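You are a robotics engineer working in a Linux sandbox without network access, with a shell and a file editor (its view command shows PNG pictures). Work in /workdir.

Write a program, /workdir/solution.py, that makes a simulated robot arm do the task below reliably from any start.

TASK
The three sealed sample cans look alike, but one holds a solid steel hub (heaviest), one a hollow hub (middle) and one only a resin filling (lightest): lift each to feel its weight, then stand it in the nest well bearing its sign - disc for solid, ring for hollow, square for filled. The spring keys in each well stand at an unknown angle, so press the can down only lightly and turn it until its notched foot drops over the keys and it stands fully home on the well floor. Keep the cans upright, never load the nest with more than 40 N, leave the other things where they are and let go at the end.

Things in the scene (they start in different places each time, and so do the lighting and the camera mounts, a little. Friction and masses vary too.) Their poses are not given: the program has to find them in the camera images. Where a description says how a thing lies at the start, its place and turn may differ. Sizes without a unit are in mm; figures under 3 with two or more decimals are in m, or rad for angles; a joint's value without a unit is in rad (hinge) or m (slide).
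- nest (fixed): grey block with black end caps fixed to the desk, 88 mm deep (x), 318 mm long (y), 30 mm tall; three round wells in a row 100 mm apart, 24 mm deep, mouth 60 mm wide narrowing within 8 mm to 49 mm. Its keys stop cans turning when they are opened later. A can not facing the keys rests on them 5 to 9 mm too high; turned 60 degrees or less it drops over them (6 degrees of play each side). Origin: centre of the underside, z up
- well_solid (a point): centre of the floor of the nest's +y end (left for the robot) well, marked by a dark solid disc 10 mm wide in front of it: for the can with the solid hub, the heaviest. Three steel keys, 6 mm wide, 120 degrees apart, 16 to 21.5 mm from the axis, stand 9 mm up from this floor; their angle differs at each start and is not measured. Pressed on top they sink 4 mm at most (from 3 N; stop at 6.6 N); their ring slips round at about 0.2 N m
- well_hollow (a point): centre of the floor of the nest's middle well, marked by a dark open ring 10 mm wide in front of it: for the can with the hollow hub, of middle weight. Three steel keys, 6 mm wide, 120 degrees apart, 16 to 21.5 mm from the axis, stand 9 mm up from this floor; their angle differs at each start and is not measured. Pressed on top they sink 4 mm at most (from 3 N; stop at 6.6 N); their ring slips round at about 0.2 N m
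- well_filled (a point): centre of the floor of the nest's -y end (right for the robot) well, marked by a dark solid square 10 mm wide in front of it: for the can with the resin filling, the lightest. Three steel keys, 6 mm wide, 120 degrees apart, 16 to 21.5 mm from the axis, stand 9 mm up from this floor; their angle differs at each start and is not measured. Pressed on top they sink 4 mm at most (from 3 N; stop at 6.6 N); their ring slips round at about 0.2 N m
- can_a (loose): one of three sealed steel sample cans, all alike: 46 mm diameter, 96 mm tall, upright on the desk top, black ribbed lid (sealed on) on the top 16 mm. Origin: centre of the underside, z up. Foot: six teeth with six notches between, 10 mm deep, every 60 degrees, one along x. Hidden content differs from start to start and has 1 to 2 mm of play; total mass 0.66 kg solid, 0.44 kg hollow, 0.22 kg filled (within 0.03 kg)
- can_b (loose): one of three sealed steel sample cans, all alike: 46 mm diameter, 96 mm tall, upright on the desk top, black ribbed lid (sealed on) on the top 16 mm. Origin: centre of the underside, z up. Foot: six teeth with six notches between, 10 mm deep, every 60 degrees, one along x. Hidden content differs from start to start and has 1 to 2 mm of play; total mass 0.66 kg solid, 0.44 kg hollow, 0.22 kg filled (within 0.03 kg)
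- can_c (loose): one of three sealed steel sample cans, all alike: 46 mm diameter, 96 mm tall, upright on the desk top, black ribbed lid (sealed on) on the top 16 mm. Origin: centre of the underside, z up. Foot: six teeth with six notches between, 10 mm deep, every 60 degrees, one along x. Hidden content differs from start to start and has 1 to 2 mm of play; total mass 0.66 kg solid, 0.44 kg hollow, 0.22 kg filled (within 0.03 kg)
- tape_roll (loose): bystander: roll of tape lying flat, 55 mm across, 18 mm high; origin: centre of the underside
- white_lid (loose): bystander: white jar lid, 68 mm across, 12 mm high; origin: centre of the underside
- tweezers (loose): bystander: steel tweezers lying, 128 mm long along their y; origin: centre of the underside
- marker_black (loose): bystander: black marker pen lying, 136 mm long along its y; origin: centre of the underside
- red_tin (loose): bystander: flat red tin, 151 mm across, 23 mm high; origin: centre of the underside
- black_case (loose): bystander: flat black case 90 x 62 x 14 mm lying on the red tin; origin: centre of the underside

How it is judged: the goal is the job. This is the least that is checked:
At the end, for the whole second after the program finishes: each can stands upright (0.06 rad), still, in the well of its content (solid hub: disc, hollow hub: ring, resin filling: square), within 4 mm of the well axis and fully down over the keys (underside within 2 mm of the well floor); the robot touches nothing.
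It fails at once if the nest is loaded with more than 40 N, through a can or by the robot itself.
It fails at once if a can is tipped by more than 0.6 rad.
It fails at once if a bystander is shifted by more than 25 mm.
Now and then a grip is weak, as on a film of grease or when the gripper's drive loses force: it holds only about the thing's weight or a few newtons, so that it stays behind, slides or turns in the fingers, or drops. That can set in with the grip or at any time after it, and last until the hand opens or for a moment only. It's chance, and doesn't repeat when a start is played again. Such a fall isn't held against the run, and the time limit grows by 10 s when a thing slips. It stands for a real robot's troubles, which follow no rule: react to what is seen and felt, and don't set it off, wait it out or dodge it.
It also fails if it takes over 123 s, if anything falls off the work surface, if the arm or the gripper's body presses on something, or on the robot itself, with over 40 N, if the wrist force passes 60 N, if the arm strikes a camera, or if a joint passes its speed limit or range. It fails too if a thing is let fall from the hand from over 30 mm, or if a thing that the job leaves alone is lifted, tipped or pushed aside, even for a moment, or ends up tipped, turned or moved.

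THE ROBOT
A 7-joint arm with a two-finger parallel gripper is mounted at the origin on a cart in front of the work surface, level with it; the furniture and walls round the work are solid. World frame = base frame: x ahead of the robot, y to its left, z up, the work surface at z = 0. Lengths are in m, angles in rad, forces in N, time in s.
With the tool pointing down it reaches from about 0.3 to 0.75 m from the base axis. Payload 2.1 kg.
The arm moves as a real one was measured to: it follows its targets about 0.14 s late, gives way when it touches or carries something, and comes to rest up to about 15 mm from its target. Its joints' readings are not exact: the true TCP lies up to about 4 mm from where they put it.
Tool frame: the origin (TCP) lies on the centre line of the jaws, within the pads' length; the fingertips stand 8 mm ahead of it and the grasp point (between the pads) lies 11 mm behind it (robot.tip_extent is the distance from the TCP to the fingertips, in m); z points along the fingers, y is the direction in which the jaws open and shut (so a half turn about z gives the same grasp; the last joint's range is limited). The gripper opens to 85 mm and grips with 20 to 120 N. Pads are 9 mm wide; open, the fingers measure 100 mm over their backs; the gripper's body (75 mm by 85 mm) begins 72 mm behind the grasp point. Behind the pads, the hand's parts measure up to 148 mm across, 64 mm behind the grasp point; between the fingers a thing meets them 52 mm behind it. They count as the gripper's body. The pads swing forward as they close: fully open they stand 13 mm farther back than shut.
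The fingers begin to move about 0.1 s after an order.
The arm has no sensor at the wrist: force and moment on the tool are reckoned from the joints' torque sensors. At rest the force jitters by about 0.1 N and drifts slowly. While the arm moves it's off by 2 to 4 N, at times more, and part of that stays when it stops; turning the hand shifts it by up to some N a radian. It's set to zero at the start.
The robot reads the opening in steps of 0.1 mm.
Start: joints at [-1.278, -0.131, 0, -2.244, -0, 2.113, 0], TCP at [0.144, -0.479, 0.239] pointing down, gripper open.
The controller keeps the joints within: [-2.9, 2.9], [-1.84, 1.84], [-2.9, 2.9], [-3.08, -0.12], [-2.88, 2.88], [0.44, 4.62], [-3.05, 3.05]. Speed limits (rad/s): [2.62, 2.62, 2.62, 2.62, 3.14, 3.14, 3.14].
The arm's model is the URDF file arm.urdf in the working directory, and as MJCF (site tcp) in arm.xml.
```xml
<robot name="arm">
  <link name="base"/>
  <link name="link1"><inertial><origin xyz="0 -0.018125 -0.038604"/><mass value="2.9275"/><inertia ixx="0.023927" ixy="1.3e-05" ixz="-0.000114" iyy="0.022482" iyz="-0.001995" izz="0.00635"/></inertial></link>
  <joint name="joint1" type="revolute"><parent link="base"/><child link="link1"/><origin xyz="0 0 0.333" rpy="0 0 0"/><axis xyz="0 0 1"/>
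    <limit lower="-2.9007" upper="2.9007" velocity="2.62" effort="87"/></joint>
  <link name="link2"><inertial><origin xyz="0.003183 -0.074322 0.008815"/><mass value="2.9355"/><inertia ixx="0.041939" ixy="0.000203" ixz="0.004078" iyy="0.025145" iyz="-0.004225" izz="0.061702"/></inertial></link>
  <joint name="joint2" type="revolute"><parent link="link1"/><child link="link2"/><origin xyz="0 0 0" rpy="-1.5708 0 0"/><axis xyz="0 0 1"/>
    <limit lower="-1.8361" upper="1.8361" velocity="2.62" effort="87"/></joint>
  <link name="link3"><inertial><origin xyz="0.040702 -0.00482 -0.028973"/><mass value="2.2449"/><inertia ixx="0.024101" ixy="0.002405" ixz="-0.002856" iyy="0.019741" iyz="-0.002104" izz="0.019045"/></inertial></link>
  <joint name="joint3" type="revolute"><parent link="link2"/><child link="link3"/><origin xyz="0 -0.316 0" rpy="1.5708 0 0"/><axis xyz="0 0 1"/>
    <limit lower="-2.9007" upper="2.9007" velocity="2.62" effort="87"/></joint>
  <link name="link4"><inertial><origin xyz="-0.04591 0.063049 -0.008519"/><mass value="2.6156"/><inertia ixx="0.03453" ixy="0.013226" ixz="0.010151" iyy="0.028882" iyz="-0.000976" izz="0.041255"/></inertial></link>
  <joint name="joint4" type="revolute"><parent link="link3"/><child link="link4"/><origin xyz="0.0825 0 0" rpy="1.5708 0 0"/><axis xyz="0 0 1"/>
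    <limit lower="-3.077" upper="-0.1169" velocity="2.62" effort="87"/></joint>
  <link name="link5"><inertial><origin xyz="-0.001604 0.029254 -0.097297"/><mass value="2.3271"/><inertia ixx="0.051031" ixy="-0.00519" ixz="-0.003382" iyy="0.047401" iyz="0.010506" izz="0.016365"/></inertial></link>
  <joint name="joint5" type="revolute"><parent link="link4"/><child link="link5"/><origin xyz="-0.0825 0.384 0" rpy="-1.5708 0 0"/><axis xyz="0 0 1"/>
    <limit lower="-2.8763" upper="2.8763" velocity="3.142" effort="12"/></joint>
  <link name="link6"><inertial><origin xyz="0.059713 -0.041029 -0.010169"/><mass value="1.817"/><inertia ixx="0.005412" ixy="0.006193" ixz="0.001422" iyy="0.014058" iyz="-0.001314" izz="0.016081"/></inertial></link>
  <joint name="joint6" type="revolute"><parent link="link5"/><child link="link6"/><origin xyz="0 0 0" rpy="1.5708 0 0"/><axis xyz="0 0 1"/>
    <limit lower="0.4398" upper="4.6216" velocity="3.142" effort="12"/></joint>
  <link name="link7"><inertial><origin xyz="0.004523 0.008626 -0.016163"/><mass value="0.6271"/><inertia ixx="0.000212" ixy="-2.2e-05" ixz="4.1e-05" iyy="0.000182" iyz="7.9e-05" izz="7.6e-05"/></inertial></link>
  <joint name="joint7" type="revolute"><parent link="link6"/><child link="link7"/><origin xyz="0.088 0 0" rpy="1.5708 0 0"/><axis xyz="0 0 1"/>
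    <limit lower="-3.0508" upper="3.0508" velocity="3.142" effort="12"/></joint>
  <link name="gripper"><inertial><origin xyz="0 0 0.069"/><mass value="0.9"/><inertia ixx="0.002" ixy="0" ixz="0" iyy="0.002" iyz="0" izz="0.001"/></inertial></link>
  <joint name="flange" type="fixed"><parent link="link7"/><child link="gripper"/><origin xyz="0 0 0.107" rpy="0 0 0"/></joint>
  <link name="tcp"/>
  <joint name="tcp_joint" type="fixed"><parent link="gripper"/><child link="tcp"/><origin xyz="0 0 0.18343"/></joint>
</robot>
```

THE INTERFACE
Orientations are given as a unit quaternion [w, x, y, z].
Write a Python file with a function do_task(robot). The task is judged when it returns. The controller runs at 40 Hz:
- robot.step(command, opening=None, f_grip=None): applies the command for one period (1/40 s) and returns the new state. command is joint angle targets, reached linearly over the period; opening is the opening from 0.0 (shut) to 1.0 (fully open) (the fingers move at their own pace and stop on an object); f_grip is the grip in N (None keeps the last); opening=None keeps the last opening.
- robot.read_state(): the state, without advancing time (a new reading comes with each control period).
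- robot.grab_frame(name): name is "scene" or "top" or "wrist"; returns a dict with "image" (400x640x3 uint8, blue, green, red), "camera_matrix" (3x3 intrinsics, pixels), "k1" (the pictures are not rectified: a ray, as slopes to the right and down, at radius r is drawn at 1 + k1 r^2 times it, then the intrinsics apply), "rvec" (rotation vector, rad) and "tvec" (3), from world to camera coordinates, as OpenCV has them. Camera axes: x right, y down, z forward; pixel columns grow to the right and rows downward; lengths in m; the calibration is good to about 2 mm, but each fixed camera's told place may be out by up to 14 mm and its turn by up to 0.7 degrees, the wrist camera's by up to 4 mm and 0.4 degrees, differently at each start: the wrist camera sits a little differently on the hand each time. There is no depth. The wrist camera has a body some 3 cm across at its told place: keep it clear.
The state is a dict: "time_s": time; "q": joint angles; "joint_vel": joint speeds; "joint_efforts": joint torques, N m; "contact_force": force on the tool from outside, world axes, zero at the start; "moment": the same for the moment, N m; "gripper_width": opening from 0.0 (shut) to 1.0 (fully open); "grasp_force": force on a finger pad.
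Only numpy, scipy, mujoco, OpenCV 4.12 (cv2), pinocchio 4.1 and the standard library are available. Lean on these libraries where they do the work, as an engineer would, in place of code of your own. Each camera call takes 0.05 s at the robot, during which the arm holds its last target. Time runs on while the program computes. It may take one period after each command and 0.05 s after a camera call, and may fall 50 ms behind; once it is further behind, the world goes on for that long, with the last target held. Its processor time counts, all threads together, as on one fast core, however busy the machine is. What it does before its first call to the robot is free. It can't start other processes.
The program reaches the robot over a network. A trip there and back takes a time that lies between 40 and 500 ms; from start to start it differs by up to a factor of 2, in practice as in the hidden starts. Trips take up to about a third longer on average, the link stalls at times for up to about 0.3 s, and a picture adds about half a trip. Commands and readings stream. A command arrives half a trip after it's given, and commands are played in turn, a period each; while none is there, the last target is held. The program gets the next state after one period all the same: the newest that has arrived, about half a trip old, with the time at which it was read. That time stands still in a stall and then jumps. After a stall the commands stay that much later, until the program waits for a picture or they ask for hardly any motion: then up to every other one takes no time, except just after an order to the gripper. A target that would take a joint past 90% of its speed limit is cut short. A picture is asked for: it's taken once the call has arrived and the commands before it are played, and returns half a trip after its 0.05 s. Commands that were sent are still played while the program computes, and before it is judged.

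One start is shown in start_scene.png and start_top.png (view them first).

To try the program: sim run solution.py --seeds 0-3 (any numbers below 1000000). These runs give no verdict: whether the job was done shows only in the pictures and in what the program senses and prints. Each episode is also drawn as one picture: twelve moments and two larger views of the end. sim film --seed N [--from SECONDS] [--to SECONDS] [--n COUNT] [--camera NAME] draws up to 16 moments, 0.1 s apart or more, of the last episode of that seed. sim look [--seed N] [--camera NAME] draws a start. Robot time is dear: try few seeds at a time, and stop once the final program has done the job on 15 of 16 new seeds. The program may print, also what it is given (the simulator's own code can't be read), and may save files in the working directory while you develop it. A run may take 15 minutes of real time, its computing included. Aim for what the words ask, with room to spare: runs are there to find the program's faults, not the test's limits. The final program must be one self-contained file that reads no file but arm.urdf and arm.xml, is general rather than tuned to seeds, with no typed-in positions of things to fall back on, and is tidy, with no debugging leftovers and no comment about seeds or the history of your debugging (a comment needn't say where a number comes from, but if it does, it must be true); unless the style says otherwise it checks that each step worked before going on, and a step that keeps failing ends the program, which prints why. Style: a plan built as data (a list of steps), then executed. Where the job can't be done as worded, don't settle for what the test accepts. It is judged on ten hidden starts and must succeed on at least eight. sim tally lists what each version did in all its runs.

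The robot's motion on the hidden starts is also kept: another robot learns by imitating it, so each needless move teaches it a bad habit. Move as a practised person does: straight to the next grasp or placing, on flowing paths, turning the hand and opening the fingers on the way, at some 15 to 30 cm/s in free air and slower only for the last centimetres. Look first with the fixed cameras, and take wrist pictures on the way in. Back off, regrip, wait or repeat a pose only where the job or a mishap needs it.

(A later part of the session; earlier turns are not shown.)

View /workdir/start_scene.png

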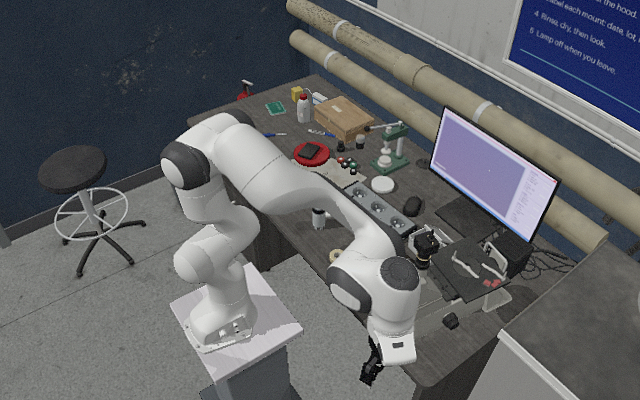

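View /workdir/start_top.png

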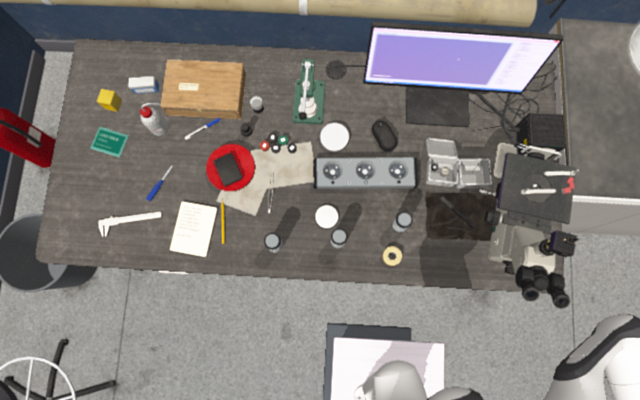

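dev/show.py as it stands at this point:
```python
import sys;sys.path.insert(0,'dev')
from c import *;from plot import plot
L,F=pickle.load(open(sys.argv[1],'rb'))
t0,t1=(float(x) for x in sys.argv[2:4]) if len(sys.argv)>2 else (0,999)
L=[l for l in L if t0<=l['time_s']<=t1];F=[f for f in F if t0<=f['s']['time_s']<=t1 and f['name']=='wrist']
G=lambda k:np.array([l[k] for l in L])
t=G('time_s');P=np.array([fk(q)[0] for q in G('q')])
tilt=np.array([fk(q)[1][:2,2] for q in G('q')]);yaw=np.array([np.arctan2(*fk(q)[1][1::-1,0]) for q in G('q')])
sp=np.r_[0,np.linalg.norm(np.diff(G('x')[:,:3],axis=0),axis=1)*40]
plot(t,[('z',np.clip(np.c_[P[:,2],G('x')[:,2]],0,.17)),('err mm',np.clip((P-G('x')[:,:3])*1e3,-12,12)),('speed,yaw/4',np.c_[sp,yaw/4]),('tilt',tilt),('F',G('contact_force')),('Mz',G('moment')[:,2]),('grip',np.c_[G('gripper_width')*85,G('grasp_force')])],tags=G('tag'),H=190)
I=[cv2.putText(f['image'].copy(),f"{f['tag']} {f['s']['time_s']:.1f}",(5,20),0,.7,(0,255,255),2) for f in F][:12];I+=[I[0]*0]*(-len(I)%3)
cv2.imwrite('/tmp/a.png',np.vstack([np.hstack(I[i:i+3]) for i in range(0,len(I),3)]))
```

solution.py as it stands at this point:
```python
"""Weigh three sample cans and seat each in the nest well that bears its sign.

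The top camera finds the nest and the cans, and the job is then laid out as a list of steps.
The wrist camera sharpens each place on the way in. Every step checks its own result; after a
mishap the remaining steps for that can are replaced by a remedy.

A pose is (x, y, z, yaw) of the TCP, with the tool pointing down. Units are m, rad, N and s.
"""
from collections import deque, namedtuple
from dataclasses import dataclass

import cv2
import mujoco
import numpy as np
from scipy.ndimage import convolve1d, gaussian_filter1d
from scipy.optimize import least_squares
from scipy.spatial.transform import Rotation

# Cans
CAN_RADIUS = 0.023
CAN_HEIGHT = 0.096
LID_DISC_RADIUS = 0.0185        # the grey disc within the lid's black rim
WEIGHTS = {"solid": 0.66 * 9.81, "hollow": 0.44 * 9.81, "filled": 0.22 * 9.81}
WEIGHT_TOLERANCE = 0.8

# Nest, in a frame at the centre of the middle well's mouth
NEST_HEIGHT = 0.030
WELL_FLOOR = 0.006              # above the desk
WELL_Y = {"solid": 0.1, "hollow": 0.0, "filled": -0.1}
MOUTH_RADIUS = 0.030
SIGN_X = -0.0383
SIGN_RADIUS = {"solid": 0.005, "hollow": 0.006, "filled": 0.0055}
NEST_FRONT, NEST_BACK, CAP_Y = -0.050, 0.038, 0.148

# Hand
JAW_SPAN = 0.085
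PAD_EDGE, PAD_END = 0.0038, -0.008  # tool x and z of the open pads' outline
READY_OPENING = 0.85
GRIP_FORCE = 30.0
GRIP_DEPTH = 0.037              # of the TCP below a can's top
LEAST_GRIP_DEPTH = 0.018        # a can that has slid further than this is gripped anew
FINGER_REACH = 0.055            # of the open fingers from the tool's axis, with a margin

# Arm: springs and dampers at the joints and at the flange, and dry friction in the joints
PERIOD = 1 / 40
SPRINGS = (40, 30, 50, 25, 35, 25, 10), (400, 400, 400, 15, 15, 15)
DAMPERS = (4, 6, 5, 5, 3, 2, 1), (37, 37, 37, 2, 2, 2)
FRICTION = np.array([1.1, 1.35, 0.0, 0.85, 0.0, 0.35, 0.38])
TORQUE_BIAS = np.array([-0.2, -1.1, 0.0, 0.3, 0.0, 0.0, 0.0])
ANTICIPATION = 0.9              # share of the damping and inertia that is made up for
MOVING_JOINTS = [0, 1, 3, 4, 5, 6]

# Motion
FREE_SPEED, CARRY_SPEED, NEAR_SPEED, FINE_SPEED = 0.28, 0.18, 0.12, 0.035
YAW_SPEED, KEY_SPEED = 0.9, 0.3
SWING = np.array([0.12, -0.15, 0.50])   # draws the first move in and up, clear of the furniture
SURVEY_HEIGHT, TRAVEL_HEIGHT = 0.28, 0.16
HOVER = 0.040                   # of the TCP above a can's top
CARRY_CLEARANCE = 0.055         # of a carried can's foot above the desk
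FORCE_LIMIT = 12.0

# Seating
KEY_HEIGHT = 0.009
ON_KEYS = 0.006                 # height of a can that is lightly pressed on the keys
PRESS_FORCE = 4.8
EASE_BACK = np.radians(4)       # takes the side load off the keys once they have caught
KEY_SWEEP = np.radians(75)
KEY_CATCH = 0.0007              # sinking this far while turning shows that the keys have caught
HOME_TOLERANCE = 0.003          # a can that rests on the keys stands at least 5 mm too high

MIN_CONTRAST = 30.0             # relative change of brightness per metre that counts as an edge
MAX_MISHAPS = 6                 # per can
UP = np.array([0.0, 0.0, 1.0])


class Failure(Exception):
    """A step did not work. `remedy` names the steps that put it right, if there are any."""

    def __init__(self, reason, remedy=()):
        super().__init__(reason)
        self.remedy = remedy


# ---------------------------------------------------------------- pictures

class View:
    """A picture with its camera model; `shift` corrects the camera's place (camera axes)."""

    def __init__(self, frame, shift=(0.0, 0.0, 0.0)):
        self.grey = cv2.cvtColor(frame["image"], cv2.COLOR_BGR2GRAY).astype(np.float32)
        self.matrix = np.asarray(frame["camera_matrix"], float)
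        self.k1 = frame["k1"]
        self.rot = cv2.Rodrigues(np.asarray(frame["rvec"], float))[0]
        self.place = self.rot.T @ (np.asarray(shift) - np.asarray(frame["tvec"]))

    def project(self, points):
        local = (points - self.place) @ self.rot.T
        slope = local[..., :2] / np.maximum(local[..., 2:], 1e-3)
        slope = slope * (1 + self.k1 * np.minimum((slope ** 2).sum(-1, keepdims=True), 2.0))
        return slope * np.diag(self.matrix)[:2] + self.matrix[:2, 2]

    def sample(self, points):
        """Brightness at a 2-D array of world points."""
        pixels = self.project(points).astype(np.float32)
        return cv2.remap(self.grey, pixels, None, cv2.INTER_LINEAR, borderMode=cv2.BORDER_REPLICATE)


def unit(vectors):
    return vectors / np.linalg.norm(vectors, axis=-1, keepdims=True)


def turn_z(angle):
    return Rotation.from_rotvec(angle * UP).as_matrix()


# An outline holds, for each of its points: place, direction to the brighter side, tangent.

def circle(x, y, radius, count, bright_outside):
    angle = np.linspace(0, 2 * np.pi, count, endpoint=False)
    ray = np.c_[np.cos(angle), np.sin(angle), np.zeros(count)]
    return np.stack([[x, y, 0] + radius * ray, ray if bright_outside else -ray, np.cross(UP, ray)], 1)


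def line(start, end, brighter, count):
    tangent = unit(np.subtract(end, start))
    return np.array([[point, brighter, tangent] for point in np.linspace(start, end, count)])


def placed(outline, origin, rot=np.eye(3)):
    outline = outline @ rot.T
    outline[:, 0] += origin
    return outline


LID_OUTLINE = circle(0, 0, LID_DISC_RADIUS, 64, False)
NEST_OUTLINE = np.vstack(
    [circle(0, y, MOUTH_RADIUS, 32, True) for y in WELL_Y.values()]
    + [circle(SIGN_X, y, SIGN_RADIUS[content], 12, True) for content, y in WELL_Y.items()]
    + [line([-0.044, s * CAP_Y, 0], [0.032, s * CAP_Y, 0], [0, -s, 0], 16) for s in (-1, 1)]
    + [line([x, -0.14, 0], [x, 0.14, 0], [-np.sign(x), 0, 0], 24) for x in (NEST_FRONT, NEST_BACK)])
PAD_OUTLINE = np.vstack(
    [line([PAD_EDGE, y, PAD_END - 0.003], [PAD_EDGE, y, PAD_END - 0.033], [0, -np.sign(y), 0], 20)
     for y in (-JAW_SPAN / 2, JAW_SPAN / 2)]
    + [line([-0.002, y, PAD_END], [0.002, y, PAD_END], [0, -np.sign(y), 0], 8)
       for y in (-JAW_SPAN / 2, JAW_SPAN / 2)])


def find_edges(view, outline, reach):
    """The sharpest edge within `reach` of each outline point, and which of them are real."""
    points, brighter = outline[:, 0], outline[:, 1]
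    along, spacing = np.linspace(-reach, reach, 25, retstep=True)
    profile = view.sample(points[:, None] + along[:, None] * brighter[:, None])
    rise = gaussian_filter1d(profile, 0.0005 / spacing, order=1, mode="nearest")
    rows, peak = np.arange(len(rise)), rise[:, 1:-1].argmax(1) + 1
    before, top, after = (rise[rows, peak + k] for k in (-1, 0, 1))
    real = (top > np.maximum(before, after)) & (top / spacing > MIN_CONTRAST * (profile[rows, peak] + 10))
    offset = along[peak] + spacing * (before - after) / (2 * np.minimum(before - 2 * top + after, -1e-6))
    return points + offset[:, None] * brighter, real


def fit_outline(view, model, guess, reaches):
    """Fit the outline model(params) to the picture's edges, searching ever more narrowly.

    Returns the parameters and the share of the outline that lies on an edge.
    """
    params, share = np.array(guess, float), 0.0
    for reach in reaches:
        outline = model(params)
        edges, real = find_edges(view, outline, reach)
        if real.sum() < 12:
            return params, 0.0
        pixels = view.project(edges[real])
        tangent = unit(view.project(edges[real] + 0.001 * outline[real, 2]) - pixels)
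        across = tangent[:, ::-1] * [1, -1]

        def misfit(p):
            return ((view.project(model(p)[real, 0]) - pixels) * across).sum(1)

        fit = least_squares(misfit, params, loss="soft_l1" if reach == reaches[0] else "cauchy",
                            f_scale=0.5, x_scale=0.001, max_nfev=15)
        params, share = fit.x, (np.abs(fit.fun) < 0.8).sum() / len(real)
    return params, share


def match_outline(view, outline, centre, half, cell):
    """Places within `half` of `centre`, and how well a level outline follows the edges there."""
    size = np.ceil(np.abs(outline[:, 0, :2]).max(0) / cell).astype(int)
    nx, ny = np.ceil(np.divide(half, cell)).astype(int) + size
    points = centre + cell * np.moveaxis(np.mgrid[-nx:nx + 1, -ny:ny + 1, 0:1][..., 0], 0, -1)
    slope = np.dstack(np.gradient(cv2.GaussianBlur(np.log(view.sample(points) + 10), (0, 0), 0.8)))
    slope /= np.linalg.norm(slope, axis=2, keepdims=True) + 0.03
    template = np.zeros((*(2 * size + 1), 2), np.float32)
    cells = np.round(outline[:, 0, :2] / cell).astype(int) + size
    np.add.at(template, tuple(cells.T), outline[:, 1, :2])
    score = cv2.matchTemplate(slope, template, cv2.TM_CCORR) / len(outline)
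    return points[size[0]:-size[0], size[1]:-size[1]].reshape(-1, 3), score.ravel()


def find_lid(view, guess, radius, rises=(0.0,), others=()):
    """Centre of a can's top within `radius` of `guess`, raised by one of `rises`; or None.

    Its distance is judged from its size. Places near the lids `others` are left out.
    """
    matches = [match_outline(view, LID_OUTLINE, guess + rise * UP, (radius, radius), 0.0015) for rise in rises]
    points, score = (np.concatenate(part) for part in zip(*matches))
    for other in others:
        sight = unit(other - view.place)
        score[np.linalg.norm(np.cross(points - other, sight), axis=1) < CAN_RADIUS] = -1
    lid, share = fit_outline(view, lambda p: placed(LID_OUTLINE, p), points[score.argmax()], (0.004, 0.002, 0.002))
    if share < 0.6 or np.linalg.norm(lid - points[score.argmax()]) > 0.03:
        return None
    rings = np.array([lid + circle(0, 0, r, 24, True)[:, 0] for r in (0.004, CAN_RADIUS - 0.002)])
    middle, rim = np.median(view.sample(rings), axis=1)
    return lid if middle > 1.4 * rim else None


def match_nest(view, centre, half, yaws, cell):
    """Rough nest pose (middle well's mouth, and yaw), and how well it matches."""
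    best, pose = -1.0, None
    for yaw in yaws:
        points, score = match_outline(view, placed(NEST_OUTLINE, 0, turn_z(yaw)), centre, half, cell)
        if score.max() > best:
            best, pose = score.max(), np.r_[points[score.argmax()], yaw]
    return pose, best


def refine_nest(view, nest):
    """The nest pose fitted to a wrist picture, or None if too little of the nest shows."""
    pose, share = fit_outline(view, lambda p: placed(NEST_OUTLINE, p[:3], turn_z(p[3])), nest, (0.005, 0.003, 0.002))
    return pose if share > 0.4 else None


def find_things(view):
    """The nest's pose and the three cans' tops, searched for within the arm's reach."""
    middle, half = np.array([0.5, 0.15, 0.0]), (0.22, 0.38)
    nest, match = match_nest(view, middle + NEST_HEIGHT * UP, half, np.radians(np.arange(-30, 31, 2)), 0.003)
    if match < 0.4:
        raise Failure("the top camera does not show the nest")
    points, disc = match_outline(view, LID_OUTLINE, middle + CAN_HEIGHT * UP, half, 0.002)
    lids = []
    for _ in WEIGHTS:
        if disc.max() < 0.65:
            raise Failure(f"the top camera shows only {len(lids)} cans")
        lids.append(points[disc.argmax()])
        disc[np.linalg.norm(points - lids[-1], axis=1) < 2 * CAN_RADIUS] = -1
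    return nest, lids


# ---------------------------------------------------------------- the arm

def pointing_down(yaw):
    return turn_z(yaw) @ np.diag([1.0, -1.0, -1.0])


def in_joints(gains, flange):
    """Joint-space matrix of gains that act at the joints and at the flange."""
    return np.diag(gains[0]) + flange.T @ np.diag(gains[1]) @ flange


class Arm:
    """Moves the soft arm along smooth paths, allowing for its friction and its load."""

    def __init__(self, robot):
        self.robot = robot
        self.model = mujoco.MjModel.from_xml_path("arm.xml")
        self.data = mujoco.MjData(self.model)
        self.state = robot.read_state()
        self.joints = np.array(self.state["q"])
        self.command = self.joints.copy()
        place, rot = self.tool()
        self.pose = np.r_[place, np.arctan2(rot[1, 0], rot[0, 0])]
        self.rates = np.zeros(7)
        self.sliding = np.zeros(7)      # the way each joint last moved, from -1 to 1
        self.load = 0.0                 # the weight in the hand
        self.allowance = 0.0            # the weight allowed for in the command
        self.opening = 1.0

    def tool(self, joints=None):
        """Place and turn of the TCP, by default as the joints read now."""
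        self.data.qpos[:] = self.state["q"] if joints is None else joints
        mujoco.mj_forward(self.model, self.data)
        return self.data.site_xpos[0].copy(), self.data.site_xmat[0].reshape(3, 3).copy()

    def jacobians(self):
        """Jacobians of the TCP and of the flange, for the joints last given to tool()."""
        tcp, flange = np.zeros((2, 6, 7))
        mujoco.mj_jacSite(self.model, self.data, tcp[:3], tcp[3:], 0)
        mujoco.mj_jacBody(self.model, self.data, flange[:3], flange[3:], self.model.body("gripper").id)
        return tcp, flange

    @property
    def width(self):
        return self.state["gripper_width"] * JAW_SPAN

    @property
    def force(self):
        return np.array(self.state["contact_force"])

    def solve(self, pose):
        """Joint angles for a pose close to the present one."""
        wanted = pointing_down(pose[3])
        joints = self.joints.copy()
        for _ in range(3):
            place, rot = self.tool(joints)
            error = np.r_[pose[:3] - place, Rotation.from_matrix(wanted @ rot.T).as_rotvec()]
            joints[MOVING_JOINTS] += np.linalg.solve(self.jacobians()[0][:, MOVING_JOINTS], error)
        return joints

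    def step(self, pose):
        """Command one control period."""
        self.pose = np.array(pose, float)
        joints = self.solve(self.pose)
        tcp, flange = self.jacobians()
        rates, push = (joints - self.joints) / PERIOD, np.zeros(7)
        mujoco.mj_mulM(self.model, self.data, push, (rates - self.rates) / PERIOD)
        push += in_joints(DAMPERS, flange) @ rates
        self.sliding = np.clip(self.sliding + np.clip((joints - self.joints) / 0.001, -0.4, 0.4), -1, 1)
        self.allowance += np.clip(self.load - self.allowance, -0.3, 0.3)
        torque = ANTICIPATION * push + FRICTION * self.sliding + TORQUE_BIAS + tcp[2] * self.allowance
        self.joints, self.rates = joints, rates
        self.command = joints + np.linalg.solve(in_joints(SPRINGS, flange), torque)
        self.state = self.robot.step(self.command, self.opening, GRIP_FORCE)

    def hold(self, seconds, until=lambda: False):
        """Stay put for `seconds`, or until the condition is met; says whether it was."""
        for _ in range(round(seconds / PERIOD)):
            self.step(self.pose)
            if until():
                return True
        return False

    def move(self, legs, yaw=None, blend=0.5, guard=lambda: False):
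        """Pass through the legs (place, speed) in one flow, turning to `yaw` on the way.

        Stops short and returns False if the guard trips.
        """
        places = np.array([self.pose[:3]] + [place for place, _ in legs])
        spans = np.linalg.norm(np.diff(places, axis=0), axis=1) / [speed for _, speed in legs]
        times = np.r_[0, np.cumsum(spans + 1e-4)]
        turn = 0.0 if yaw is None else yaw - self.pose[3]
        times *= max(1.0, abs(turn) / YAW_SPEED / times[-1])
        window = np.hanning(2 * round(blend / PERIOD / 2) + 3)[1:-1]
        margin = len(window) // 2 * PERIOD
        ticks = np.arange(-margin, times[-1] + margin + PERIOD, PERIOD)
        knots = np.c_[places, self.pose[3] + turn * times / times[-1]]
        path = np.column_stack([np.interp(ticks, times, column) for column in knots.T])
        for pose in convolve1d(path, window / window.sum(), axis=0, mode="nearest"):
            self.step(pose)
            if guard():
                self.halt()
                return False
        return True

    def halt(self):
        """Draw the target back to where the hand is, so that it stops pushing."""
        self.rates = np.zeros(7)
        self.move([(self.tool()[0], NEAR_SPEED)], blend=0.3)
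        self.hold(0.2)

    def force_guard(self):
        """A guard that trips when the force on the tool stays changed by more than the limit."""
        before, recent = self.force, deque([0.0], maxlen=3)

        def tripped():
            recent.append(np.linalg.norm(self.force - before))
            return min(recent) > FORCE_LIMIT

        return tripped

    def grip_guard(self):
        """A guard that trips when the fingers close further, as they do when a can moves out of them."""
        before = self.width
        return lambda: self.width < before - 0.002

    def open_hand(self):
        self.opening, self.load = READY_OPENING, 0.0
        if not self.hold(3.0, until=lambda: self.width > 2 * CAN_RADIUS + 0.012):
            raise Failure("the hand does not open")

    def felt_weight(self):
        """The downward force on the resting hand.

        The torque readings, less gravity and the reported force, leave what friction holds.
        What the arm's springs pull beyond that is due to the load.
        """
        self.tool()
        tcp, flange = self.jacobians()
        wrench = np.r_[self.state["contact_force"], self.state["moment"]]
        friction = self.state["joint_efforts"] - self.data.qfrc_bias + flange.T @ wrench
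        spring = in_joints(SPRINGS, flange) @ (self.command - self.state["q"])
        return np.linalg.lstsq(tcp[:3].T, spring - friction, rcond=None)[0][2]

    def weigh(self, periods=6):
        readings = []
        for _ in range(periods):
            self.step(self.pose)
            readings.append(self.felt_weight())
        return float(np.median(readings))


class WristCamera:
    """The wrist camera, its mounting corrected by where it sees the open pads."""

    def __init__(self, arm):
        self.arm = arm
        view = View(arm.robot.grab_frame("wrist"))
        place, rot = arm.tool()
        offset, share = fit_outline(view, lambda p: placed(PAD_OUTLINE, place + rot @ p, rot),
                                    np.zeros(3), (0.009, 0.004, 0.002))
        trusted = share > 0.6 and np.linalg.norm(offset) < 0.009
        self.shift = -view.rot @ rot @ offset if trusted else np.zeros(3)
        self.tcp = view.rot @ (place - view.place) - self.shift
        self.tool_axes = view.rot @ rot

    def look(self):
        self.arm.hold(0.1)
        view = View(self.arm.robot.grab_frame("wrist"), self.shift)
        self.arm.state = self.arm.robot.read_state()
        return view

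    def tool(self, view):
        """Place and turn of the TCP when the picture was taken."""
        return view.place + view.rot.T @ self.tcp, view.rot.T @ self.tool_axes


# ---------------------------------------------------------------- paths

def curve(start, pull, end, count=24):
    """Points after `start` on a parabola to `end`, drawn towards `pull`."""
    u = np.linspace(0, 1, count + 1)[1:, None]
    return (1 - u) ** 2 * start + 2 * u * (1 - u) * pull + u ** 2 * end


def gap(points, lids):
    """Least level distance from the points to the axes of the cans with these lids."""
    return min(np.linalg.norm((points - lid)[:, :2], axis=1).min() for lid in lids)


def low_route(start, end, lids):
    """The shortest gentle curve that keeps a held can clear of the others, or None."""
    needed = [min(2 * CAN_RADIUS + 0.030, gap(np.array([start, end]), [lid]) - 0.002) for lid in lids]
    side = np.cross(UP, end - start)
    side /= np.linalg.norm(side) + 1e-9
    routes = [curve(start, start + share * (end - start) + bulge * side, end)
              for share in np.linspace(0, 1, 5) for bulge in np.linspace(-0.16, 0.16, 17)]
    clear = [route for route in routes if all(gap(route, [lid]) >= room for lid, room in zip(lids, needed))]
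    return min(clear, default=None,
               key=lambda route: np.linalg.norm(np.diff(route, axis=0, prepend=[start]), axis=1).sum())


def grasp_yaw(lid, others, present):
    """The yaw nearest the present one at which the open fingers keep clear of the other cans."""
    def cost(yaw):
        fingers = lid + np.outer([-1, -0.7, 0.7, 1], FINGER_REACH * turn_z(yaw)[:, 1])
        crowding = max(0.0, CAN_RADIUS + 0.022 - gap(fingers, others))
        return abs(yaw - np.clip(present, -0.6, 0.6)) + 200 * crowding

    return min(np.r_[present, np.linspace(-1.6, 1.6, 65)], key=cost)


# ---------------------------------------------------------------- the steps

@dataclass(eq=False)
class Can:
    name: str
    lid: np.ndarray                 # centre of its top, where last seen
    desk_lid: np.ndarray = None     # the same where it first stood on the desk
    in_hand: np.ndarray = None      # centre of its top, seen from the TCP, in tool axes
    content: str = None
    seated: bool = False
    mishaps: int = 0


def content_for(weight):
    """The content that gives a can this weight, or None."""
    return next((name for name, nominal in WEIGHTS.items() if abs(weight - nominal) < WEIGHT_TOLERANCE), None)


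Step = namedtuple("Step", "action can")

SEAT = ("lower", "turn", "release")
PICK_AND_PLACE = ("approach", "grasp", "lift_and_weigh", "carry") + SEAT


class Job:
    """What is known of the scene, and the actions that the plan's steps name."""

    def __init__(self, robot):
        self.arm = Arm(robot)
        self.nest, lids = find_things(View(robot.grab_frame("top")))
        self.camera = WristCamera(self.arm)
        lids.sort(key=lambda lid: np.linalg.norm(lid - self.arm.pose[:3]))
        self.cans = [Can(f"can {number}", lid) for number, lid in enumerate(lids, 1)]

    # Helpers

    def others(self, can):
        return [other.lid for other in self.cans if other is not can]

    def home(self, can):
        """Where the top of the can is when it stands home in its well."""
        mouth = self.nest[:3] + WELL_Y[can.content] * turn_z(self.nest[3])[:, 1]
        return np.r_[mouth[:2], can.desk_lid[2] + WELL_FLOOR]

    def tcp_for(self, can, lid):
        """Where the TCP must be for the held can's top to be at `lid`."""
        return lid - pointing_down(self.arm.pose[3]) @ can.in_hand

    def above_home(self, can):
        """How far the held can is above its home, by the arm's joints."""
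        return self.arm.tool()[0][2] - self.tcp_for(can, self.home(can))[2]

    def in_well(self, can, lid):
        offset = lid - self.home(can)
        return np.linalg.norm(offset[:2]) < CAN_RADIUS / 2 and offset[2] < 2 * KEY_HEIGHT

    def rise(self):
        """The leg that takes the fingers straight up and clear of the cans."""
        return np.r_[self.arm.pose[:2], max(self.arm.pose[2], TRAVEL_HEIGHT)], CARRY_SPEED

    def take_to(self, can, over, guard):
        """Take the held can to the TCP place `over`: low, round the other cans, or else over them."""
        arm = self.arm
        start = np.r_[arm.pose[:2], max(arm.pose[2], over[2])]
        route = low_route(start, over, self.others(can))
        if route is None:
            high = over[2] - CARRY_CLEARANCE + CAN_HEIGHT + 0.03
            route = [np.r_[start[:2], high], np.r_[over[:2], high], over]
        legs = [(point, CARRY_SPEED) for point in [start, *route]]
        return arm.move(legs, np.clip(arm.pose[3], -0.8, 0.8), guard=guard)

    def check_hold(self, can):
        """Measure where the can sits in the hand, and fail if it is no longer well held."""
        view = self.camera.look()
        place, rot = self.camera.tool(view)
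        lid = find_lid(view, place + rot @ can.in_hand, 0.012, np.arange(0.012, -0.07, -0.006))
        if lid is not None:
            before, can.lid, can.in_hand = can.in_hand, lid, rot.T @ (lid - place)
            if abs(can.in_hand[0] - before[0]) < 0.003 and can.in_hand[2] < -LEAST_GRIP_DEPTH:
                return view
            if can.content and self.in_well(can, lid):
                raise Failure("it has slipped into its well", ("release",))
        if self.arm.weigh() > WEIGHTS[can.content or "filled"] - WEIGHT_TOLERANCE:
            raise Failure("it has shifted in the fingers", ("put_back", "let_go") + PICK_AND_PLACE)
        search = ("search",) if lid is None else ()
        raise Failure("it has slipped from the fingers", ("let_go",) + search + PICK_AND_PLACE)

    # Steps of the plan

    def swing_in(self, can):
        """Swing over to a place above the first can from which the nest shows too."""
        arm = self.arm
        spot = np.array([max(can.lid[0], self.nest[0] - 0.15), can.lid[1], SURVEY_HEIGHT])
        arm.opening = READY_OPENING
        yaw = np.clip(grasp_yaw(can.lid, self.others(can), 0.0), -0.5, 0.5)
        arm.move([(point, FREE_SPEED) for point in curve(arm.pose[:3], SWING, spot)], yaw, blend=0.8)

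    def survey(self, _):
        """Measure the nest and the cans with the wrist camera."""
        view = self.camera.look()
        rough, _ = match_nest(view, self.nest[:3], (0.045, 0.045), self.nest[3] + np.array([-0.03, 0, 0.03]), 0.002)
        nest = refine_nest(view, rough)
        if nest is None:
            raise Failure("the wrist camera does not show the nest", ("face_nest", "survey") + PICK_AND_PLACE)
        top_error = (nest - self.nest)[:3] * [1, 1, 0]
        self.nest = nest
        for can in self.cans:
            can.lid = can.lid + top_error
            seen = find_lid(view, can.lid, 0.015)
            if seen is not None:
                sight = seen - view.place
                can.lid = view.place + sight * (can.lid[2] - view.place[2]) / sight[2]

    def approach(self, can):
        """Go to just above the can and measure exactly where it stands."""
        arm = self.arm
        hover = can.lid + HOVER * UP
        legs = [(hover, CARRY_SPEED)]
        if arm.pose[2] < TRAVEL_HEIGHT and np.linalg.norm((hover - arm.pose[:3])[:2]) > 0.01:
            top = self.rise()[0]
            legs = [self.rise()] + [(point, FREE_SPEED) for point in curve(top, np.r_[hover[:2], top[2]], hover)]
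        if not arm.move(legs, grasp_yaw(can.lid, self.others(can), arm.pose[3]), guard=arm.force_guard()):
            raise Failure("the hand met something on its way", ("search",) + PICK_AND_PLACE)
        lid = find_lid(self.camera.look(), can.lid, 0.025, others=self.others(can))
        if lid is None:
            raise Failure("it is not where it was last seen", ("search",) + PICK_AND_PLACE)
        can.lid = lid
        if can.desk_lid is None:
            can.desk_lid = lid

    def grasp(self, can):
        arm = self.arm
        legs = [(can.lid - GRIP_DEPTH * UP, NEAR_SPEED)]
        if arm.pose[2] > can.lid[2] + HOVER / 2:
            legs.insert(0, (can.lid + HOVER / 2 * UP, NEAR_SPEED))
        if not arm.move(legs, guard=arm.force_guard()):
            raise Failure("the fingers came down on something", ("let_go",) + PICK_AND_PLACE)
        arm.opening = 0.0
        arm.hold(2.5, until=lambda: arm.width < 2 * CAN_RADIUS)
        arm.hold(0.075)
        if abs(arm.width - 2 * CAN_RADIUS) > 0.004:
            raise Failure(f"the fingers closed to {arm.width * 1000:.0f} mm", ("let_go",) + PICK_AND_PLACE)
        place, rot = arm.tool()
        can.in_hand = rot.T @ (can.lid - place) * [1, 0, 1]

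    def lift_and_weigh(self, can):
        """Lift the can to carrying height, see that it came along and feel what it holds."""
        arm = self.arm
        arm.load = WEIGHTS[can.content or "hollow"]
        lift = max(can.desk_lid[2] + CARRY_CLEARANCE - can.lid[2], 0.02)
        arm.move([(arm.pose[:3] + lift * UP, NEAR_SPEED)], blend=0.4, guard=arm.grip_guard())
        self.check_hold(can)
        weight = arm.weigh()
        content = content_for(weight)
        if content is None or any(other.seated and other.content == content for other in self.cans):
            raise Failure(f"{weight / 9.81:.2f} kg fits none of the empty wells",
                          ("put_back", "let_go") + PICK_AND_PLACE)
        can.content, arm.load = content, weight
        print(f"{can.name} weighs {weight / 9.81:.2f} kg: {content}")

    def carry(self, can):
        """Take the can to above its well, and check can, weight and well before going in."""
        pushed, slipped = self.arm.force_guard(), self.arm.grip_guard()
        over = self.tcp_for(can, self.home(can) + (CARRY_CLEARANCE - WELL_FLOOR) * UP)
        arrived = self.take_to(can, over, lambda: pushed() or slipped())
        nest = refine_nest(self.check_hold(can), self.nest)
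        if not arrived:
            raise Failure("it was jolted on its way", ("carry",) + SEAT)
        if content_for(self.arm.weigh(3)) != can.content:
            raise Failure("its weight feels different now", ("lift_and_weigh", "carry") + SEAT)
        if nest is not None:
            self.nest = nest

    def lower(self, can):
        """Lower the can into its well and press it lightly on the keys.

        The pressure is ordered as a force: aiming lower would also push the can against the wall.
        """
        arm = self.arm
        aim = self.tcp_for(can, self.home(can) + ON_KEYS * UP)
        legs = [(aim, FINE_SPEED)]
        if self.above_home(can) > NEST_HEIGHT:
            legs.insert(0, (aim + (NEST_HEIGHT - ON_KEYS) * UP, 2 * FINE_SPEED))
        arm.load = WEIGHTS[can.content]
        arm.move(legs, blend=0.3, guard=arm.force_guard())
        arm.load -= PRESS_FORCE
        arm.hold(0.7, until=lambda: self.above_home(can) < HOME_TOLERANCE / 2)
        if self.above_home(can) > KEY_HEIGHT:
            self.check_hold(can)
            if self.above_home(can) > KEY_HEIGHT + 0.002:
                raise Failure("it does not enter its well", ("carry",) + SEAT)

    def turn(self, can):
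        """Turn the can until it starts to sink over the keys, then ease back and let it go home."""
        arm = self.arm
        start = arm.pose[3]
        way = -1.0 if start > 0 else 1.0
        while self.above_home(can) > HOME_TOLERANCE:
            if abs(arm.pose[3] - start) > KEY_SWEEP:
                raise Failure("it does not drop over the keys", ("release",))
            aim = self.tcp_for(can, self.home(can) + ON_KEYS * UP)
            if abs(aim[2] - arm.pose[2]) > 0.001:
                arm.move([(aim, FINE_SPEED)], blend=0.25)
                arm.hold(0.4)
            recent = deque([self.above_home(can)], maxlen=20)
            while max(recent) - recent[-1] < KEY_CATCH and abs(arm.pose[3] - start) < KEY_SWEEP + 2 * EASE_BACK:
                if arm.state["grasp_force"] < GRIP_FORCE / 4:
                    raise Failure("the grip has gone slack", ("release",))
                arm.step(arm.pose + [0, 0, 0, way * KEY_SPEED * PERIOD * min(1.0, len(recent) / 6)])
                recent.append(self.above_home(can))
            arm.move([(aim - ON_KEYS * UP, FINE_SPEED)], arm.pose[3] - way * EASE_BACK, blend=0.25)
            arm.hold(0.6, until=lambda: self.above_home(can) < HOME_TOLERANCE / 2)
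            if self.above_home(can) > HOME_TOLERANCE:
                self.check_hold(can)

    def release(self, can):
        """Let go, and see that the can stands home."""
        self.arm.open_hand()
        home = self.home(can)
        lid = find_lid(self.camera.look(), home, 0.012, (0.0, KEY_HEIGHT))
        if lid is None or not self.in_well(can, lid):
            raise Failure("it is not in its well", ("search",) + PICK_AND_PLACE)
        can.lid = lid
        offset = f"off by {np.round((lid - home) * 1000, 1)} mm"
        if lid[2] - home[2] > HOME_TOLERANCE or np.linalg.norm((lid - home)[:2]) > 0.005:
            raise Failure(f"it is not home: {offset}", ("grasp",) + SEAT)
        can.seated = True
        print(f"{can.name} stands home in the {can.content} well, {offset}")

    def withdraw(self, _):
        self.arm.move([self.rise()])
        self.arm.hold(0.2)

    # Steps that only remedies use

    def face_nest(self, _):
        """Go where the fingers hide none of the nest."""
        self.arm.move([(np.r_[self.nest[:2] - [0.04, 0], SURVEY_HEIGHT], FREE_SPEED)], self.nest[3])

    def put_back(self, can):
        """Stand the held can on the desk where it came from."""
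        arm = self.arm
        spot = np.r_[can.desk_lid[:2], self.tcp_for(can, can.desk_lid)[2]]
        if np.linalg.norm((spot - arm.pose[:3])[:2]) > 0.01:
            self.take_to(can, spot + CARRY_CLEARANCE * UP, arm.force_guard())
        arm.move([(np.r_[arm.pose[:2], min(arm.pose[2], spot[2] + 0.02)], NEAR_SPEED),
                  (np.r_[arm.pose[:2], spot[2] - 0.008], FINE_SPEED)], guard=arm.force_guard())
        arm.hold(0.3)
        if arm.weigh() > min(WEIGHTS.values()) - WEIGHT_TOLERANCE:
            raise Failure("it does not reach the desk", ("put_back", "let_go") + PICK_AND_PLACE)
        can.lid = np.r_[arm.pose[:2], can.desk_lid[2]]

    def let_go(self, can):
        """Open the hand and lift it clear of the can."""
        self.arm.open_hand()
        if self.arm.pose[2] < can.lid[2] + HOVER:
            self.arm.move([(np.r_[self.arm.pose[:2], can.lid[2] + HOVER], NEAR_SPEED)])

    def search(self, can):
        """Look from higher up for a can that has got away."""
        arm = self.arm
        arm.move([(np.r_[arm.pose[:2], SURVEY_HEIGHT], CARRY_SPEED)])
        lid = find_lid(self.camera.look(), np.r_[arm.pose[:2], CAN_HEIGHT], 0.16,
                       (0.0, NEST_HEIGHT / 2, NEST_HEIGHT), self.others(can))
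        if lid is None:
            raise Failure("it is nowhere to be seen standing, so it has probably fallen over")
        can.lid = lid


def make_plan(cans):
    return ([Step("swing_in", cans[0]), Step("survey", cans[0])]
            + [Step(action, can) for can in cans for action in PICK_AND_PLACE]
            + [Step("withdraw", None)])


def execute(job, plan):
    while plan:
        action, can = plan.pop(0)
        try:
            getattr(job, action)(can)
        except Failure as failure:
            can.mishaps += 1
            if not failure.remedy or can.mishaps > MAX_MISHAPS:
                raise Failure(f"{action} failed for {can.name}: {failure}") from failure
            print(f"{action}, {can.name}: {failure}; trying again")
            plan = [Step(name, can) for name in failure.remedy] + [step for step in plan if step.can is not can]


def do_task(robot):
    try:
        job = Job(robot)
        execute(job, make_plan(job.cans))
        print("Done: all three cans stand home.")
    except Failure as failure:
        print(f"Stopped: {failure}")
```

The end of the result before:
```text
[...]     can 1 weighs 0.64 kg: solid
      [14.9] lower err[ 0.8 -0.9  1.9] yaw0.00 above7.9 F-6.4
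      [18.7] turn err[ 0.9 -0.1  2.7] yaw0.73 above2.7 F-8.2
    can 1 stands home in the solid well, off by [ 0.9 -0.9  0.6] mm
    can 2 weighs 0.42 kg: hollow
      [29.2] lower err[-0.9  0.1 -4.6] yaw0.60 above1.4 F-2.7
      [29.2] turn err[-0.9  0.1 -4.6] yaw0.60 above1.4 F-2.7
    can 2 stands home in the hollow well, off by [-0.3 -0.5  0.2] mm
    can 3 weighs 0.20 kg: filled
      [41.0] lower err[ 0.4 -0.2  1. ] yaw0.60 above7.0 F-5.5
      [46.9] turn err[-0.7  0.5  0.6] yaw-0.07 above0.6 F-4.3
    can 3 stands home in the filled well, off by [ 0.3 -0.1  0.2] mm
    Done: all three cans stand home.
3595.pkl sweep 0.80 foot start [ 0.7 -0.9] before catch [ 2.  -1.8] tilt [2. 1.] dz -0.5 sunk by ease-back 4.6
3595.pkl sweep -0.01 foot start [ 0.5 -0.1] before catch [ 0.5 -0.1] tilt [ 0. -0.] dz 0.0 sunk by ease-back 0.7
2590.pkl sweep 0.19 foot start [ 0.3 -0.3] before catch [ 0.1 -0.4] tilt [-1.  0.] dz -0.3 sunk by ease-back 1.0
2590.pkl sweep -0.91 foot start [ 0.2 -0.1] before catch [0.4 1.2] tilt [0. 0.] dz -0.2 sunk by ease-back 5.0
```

```bash
cd /workdir; python dev/show.py $(ls data/r_*3595.pkl) 12 48
```

View /tmp/p.png

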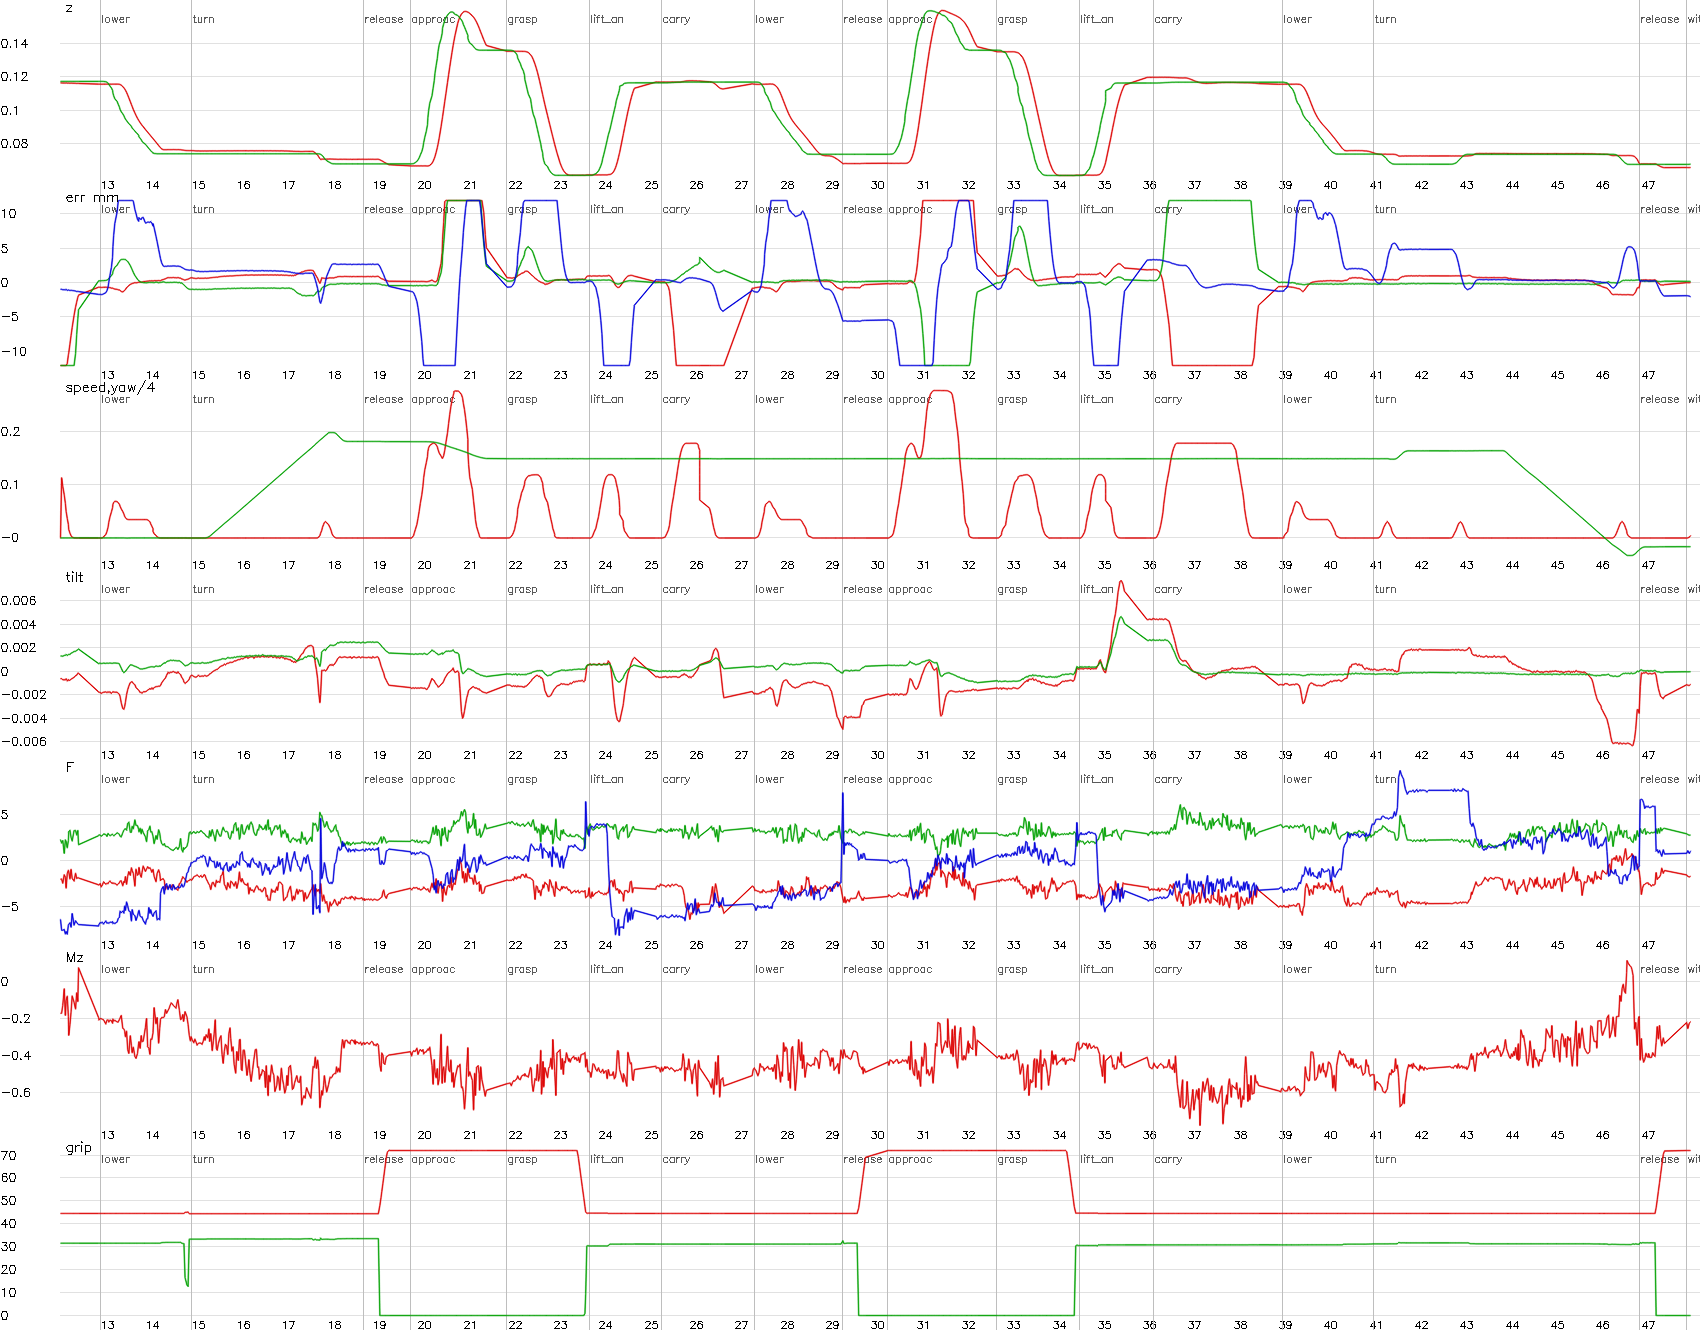

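```bash
cd /workdir; python - <<'E'
s=open('solution.py').read()
def rep(a,b):
    global s
    assert s.count(a)==1,a
    s=s.replace(a,b)
def between(a,b,new):
    global s
    i=s.index(a);j=s.index(b,i);s=s[:i]+new+s[j:]
between('            recent = deque([self.above_home','            arm.move([(aim - ON_KEYS','''            self.feel_for_keys(can, start + way * (KEY_SWEEP + 2 * EASE_BACK))
''')
rep('''    # Steps of the plan
''','''    def feel_for_keys(self, can, last_yaw):
        """Turn slowly towards `last_yaw`, and stop when the can begins to sink."""
        arm = self.arm
        way, heights = np.sign(last_yaw - arm.pose[3]), []
        while way * (last_yaw - arm.pose[3]) > 0:
            if arm.state["grasp_force"] < GRIP_FORCE / 4:
                raise Failure("the grip has gone slack", ("release",))
            arm.step(arm.pose + [0, 0, 0, way * KEY_SPEED * PERIOD * min(1.0, (len(heights) + 1) / 6)])
            heights.append(self.above_home(can))
            recent = heights[10:][-20:]     # the first readings still show the pressure building up
            if recent and (max(recent) - recent[-1] > KEY_CATCH or recent[-1] < HOME_TOLERANCE):
                return

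    # Steps of the plan
''')
rep('self.allowance, -0.3, 0.3)','self.allowance, -0.45, 0.45)')
rep('arm.hold(0.7, until','arm.hold(0.6, until')
open('solution.py','w').write(s)
E
sim run solution.py --seeds 200-203 | grep -v drawn; sim run solution.py --seeds 204-207 | grep -v drawn
```

```text
seed 200: ran (48.48 s, 0.28 s of it while the program computed)
  peaks (forces smoothed over 0.04 s; joint_speed as a share of its limit): {'wrist_N': 7.86, 'joint_speed': 0.42}
  printed:
    can 1 weighs 0.65 kg: solid
    can 1 stands home in the solid well, off by [ 0.7 -1.1  0.4] mm
    can 2 weighs 0.21 kg: filled
    can 2 stands home in the filled well, off by [ 0.1 -0.1  0.5] mm
    can 3 weighs 0.44 kg: hollow
    can 3 stands home in the hollow well, off by [ 0.3 -0.7  0. ] mm
    Done: all three cans stand home.
seed 201: ran (43.93 s, 0.28 s of it while the program computed)
  peaks (forces smoothed over 0.04 s; joint_speed as a share of its limit): {'wrist_N': 8.35, 'joint_speed': 0.36}
  printed:
    can 1 weighs 0.20 kg: filled
    can 1 stands home in the filled well, off by [-0.2 -1.3  0.5] mm
    can 2 weighs 0.42 kg: hollow
    can 2 stands home in the hollow well, off by [ 0.4 -0.2  0.6] mm
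    can 3 weighs 0.64 kg: solid
    can 3 stands home in the solid well, off by [ 0.4 -1.2  1.1] mm
    Done: all three cans stand home.
seed 202: ran (42.27 s, 0.32 s of it while the program computed)
  peaks (forces smoothed over 0.04 s; joint_speed as a share of its limit): {'wrist_N': 7.58, 'joint_speed': 0.42}
  printed:
    can 1 weighs 0.62 kg: solid
    can 1 stands home in the solid well, off by [-0.6 -1.4  0.8] mm
    can 2 weighs 0.21 kg: filled
    can 2 stands home in the filled well, off by [-0.1 -0.5  0.6] mm
    can 3 weighs 0.41 kg: hollow
    can 3 stands home in the hollow well, off by [-0.  -0.9  0.3] mm
    Done: all three cans stand home.
seed 203: ran (48.18 s, 0.28 s of it while the program computed)
  peaks (forces smoothed over 0.04 s; joint_speed as a share of its limit): {'wrist_N': 7.74, 'joint_speed': 0.41}
  printed:
    can 1 weighs 0.64 kg: solid
    can 1 stands home in the solid well, off by [ 1.  -1.4  0.6] mm
    can 2 weighs 0.20 kg: filled
    can 2 stands home in the filled well, off by [ 1.2 -0.7  0.1] mm
    can 3 weighs 0.42 kg: hollow
    can 3 stands home in the hollow well, off by [ 0.5 -1.2  0.3] mm
    Done: all three cans stand home.
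4 run
seed 204: ran (53.24 s, 0.26 s of it while the program computed)
  peaks (forces smoothed over 0.04 s; joint_speed as a share of its limit): {'wrist_N': 7.81, 'joint_speed': 0.41}
  printed:
    lift_and_weigh, can 1: it has slipped from the fingers; trying again
    can 1 weighs 0.43 kg: hollow
    can 1 stands home in the hollow well, off by [-0.3 -0.   0.4] mm
    can 2 weighs 0.21 kg: filled
    can 2 stands home in the filled well, off by [-0.5 -1.1  0.3] mm
    can 3 weighs 0.65 kg: solid
    can 3 stands home in the solid well, off by [-0.7 -1.1  0.4] mm
    Done: all three cans stand home.
seed 205: ran (56.71 s, 0.28 s of it while the program computed)
  peaks (forces smoothed over 0.04 s; joint_speed as a share of its limit): {'wrist_N': 7.91, 'joint_speed': 0.39}
  printed:
    can 1 weighs 0.43 kg: hollow
    can 1 stands home in the hollow well, off by [-0.1 -1.6  0.9] mm
    can 2 weighs 0.22 kg: filled
    can 2 stands home in the filled well, off by [ 0.1 -0.6  0.2] mm
    lift_and_weigh, can 3: it has slipped from the fingers; trying again
    can 3 weighs 0.66 kg: solid
    can 3 stands home in the solid well, off by [ 0.3 -0.9 -0.2] mm
    Done: all three cans stand home.
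seed 206: ran (43.18 s, 0.27 s of it while the program computed)
  peaks (forces smoothed over 0.04 s; joint_speed as a share of its limit): {'wrist_N': 7.61, 'joint_speed': 0.34}
  printed:
    can 1 weighs 0.21 kg: filled
    can 1 stands home in the filled well, off by [ 0.9 -1.1 -0.1] mm
    can 2 weighs 0.63 kg: solid
    can 2 stands home in the solid well, off by [-0.6 -0.9  0.8] mm
    can 3 weighs 0.41 kg: hollow
    can 3 stands home in the hollow well, off by [-0.1 -0.3  0.5] mm
    Done: all three cans stand home.
seed 207: ran (47.65 s, 0.29 s of it while the program computed)
  peaks (forces smoothed over 0.04 s; joint_speed as a share of its limit): {'wrist_N': 7.84, 'joint_speed': 0.44}
  printed:
    can 1 weighs 0.66 kg: solid
    can 1 stands home in the solid well, off by [-0.2 -1.   0.2] mm
    can 2 weighs 0.43 kg: hollow
    can 2 stands home in the hollow well, off by [ 0.6 -1.2  0.4] mm
    can 3 weighs 0.21 kg: filled
    can 3 stands home in the filled well, off by [-0.5  0.   0.4] mm
    Done: all three cans stand home.
4 run
```

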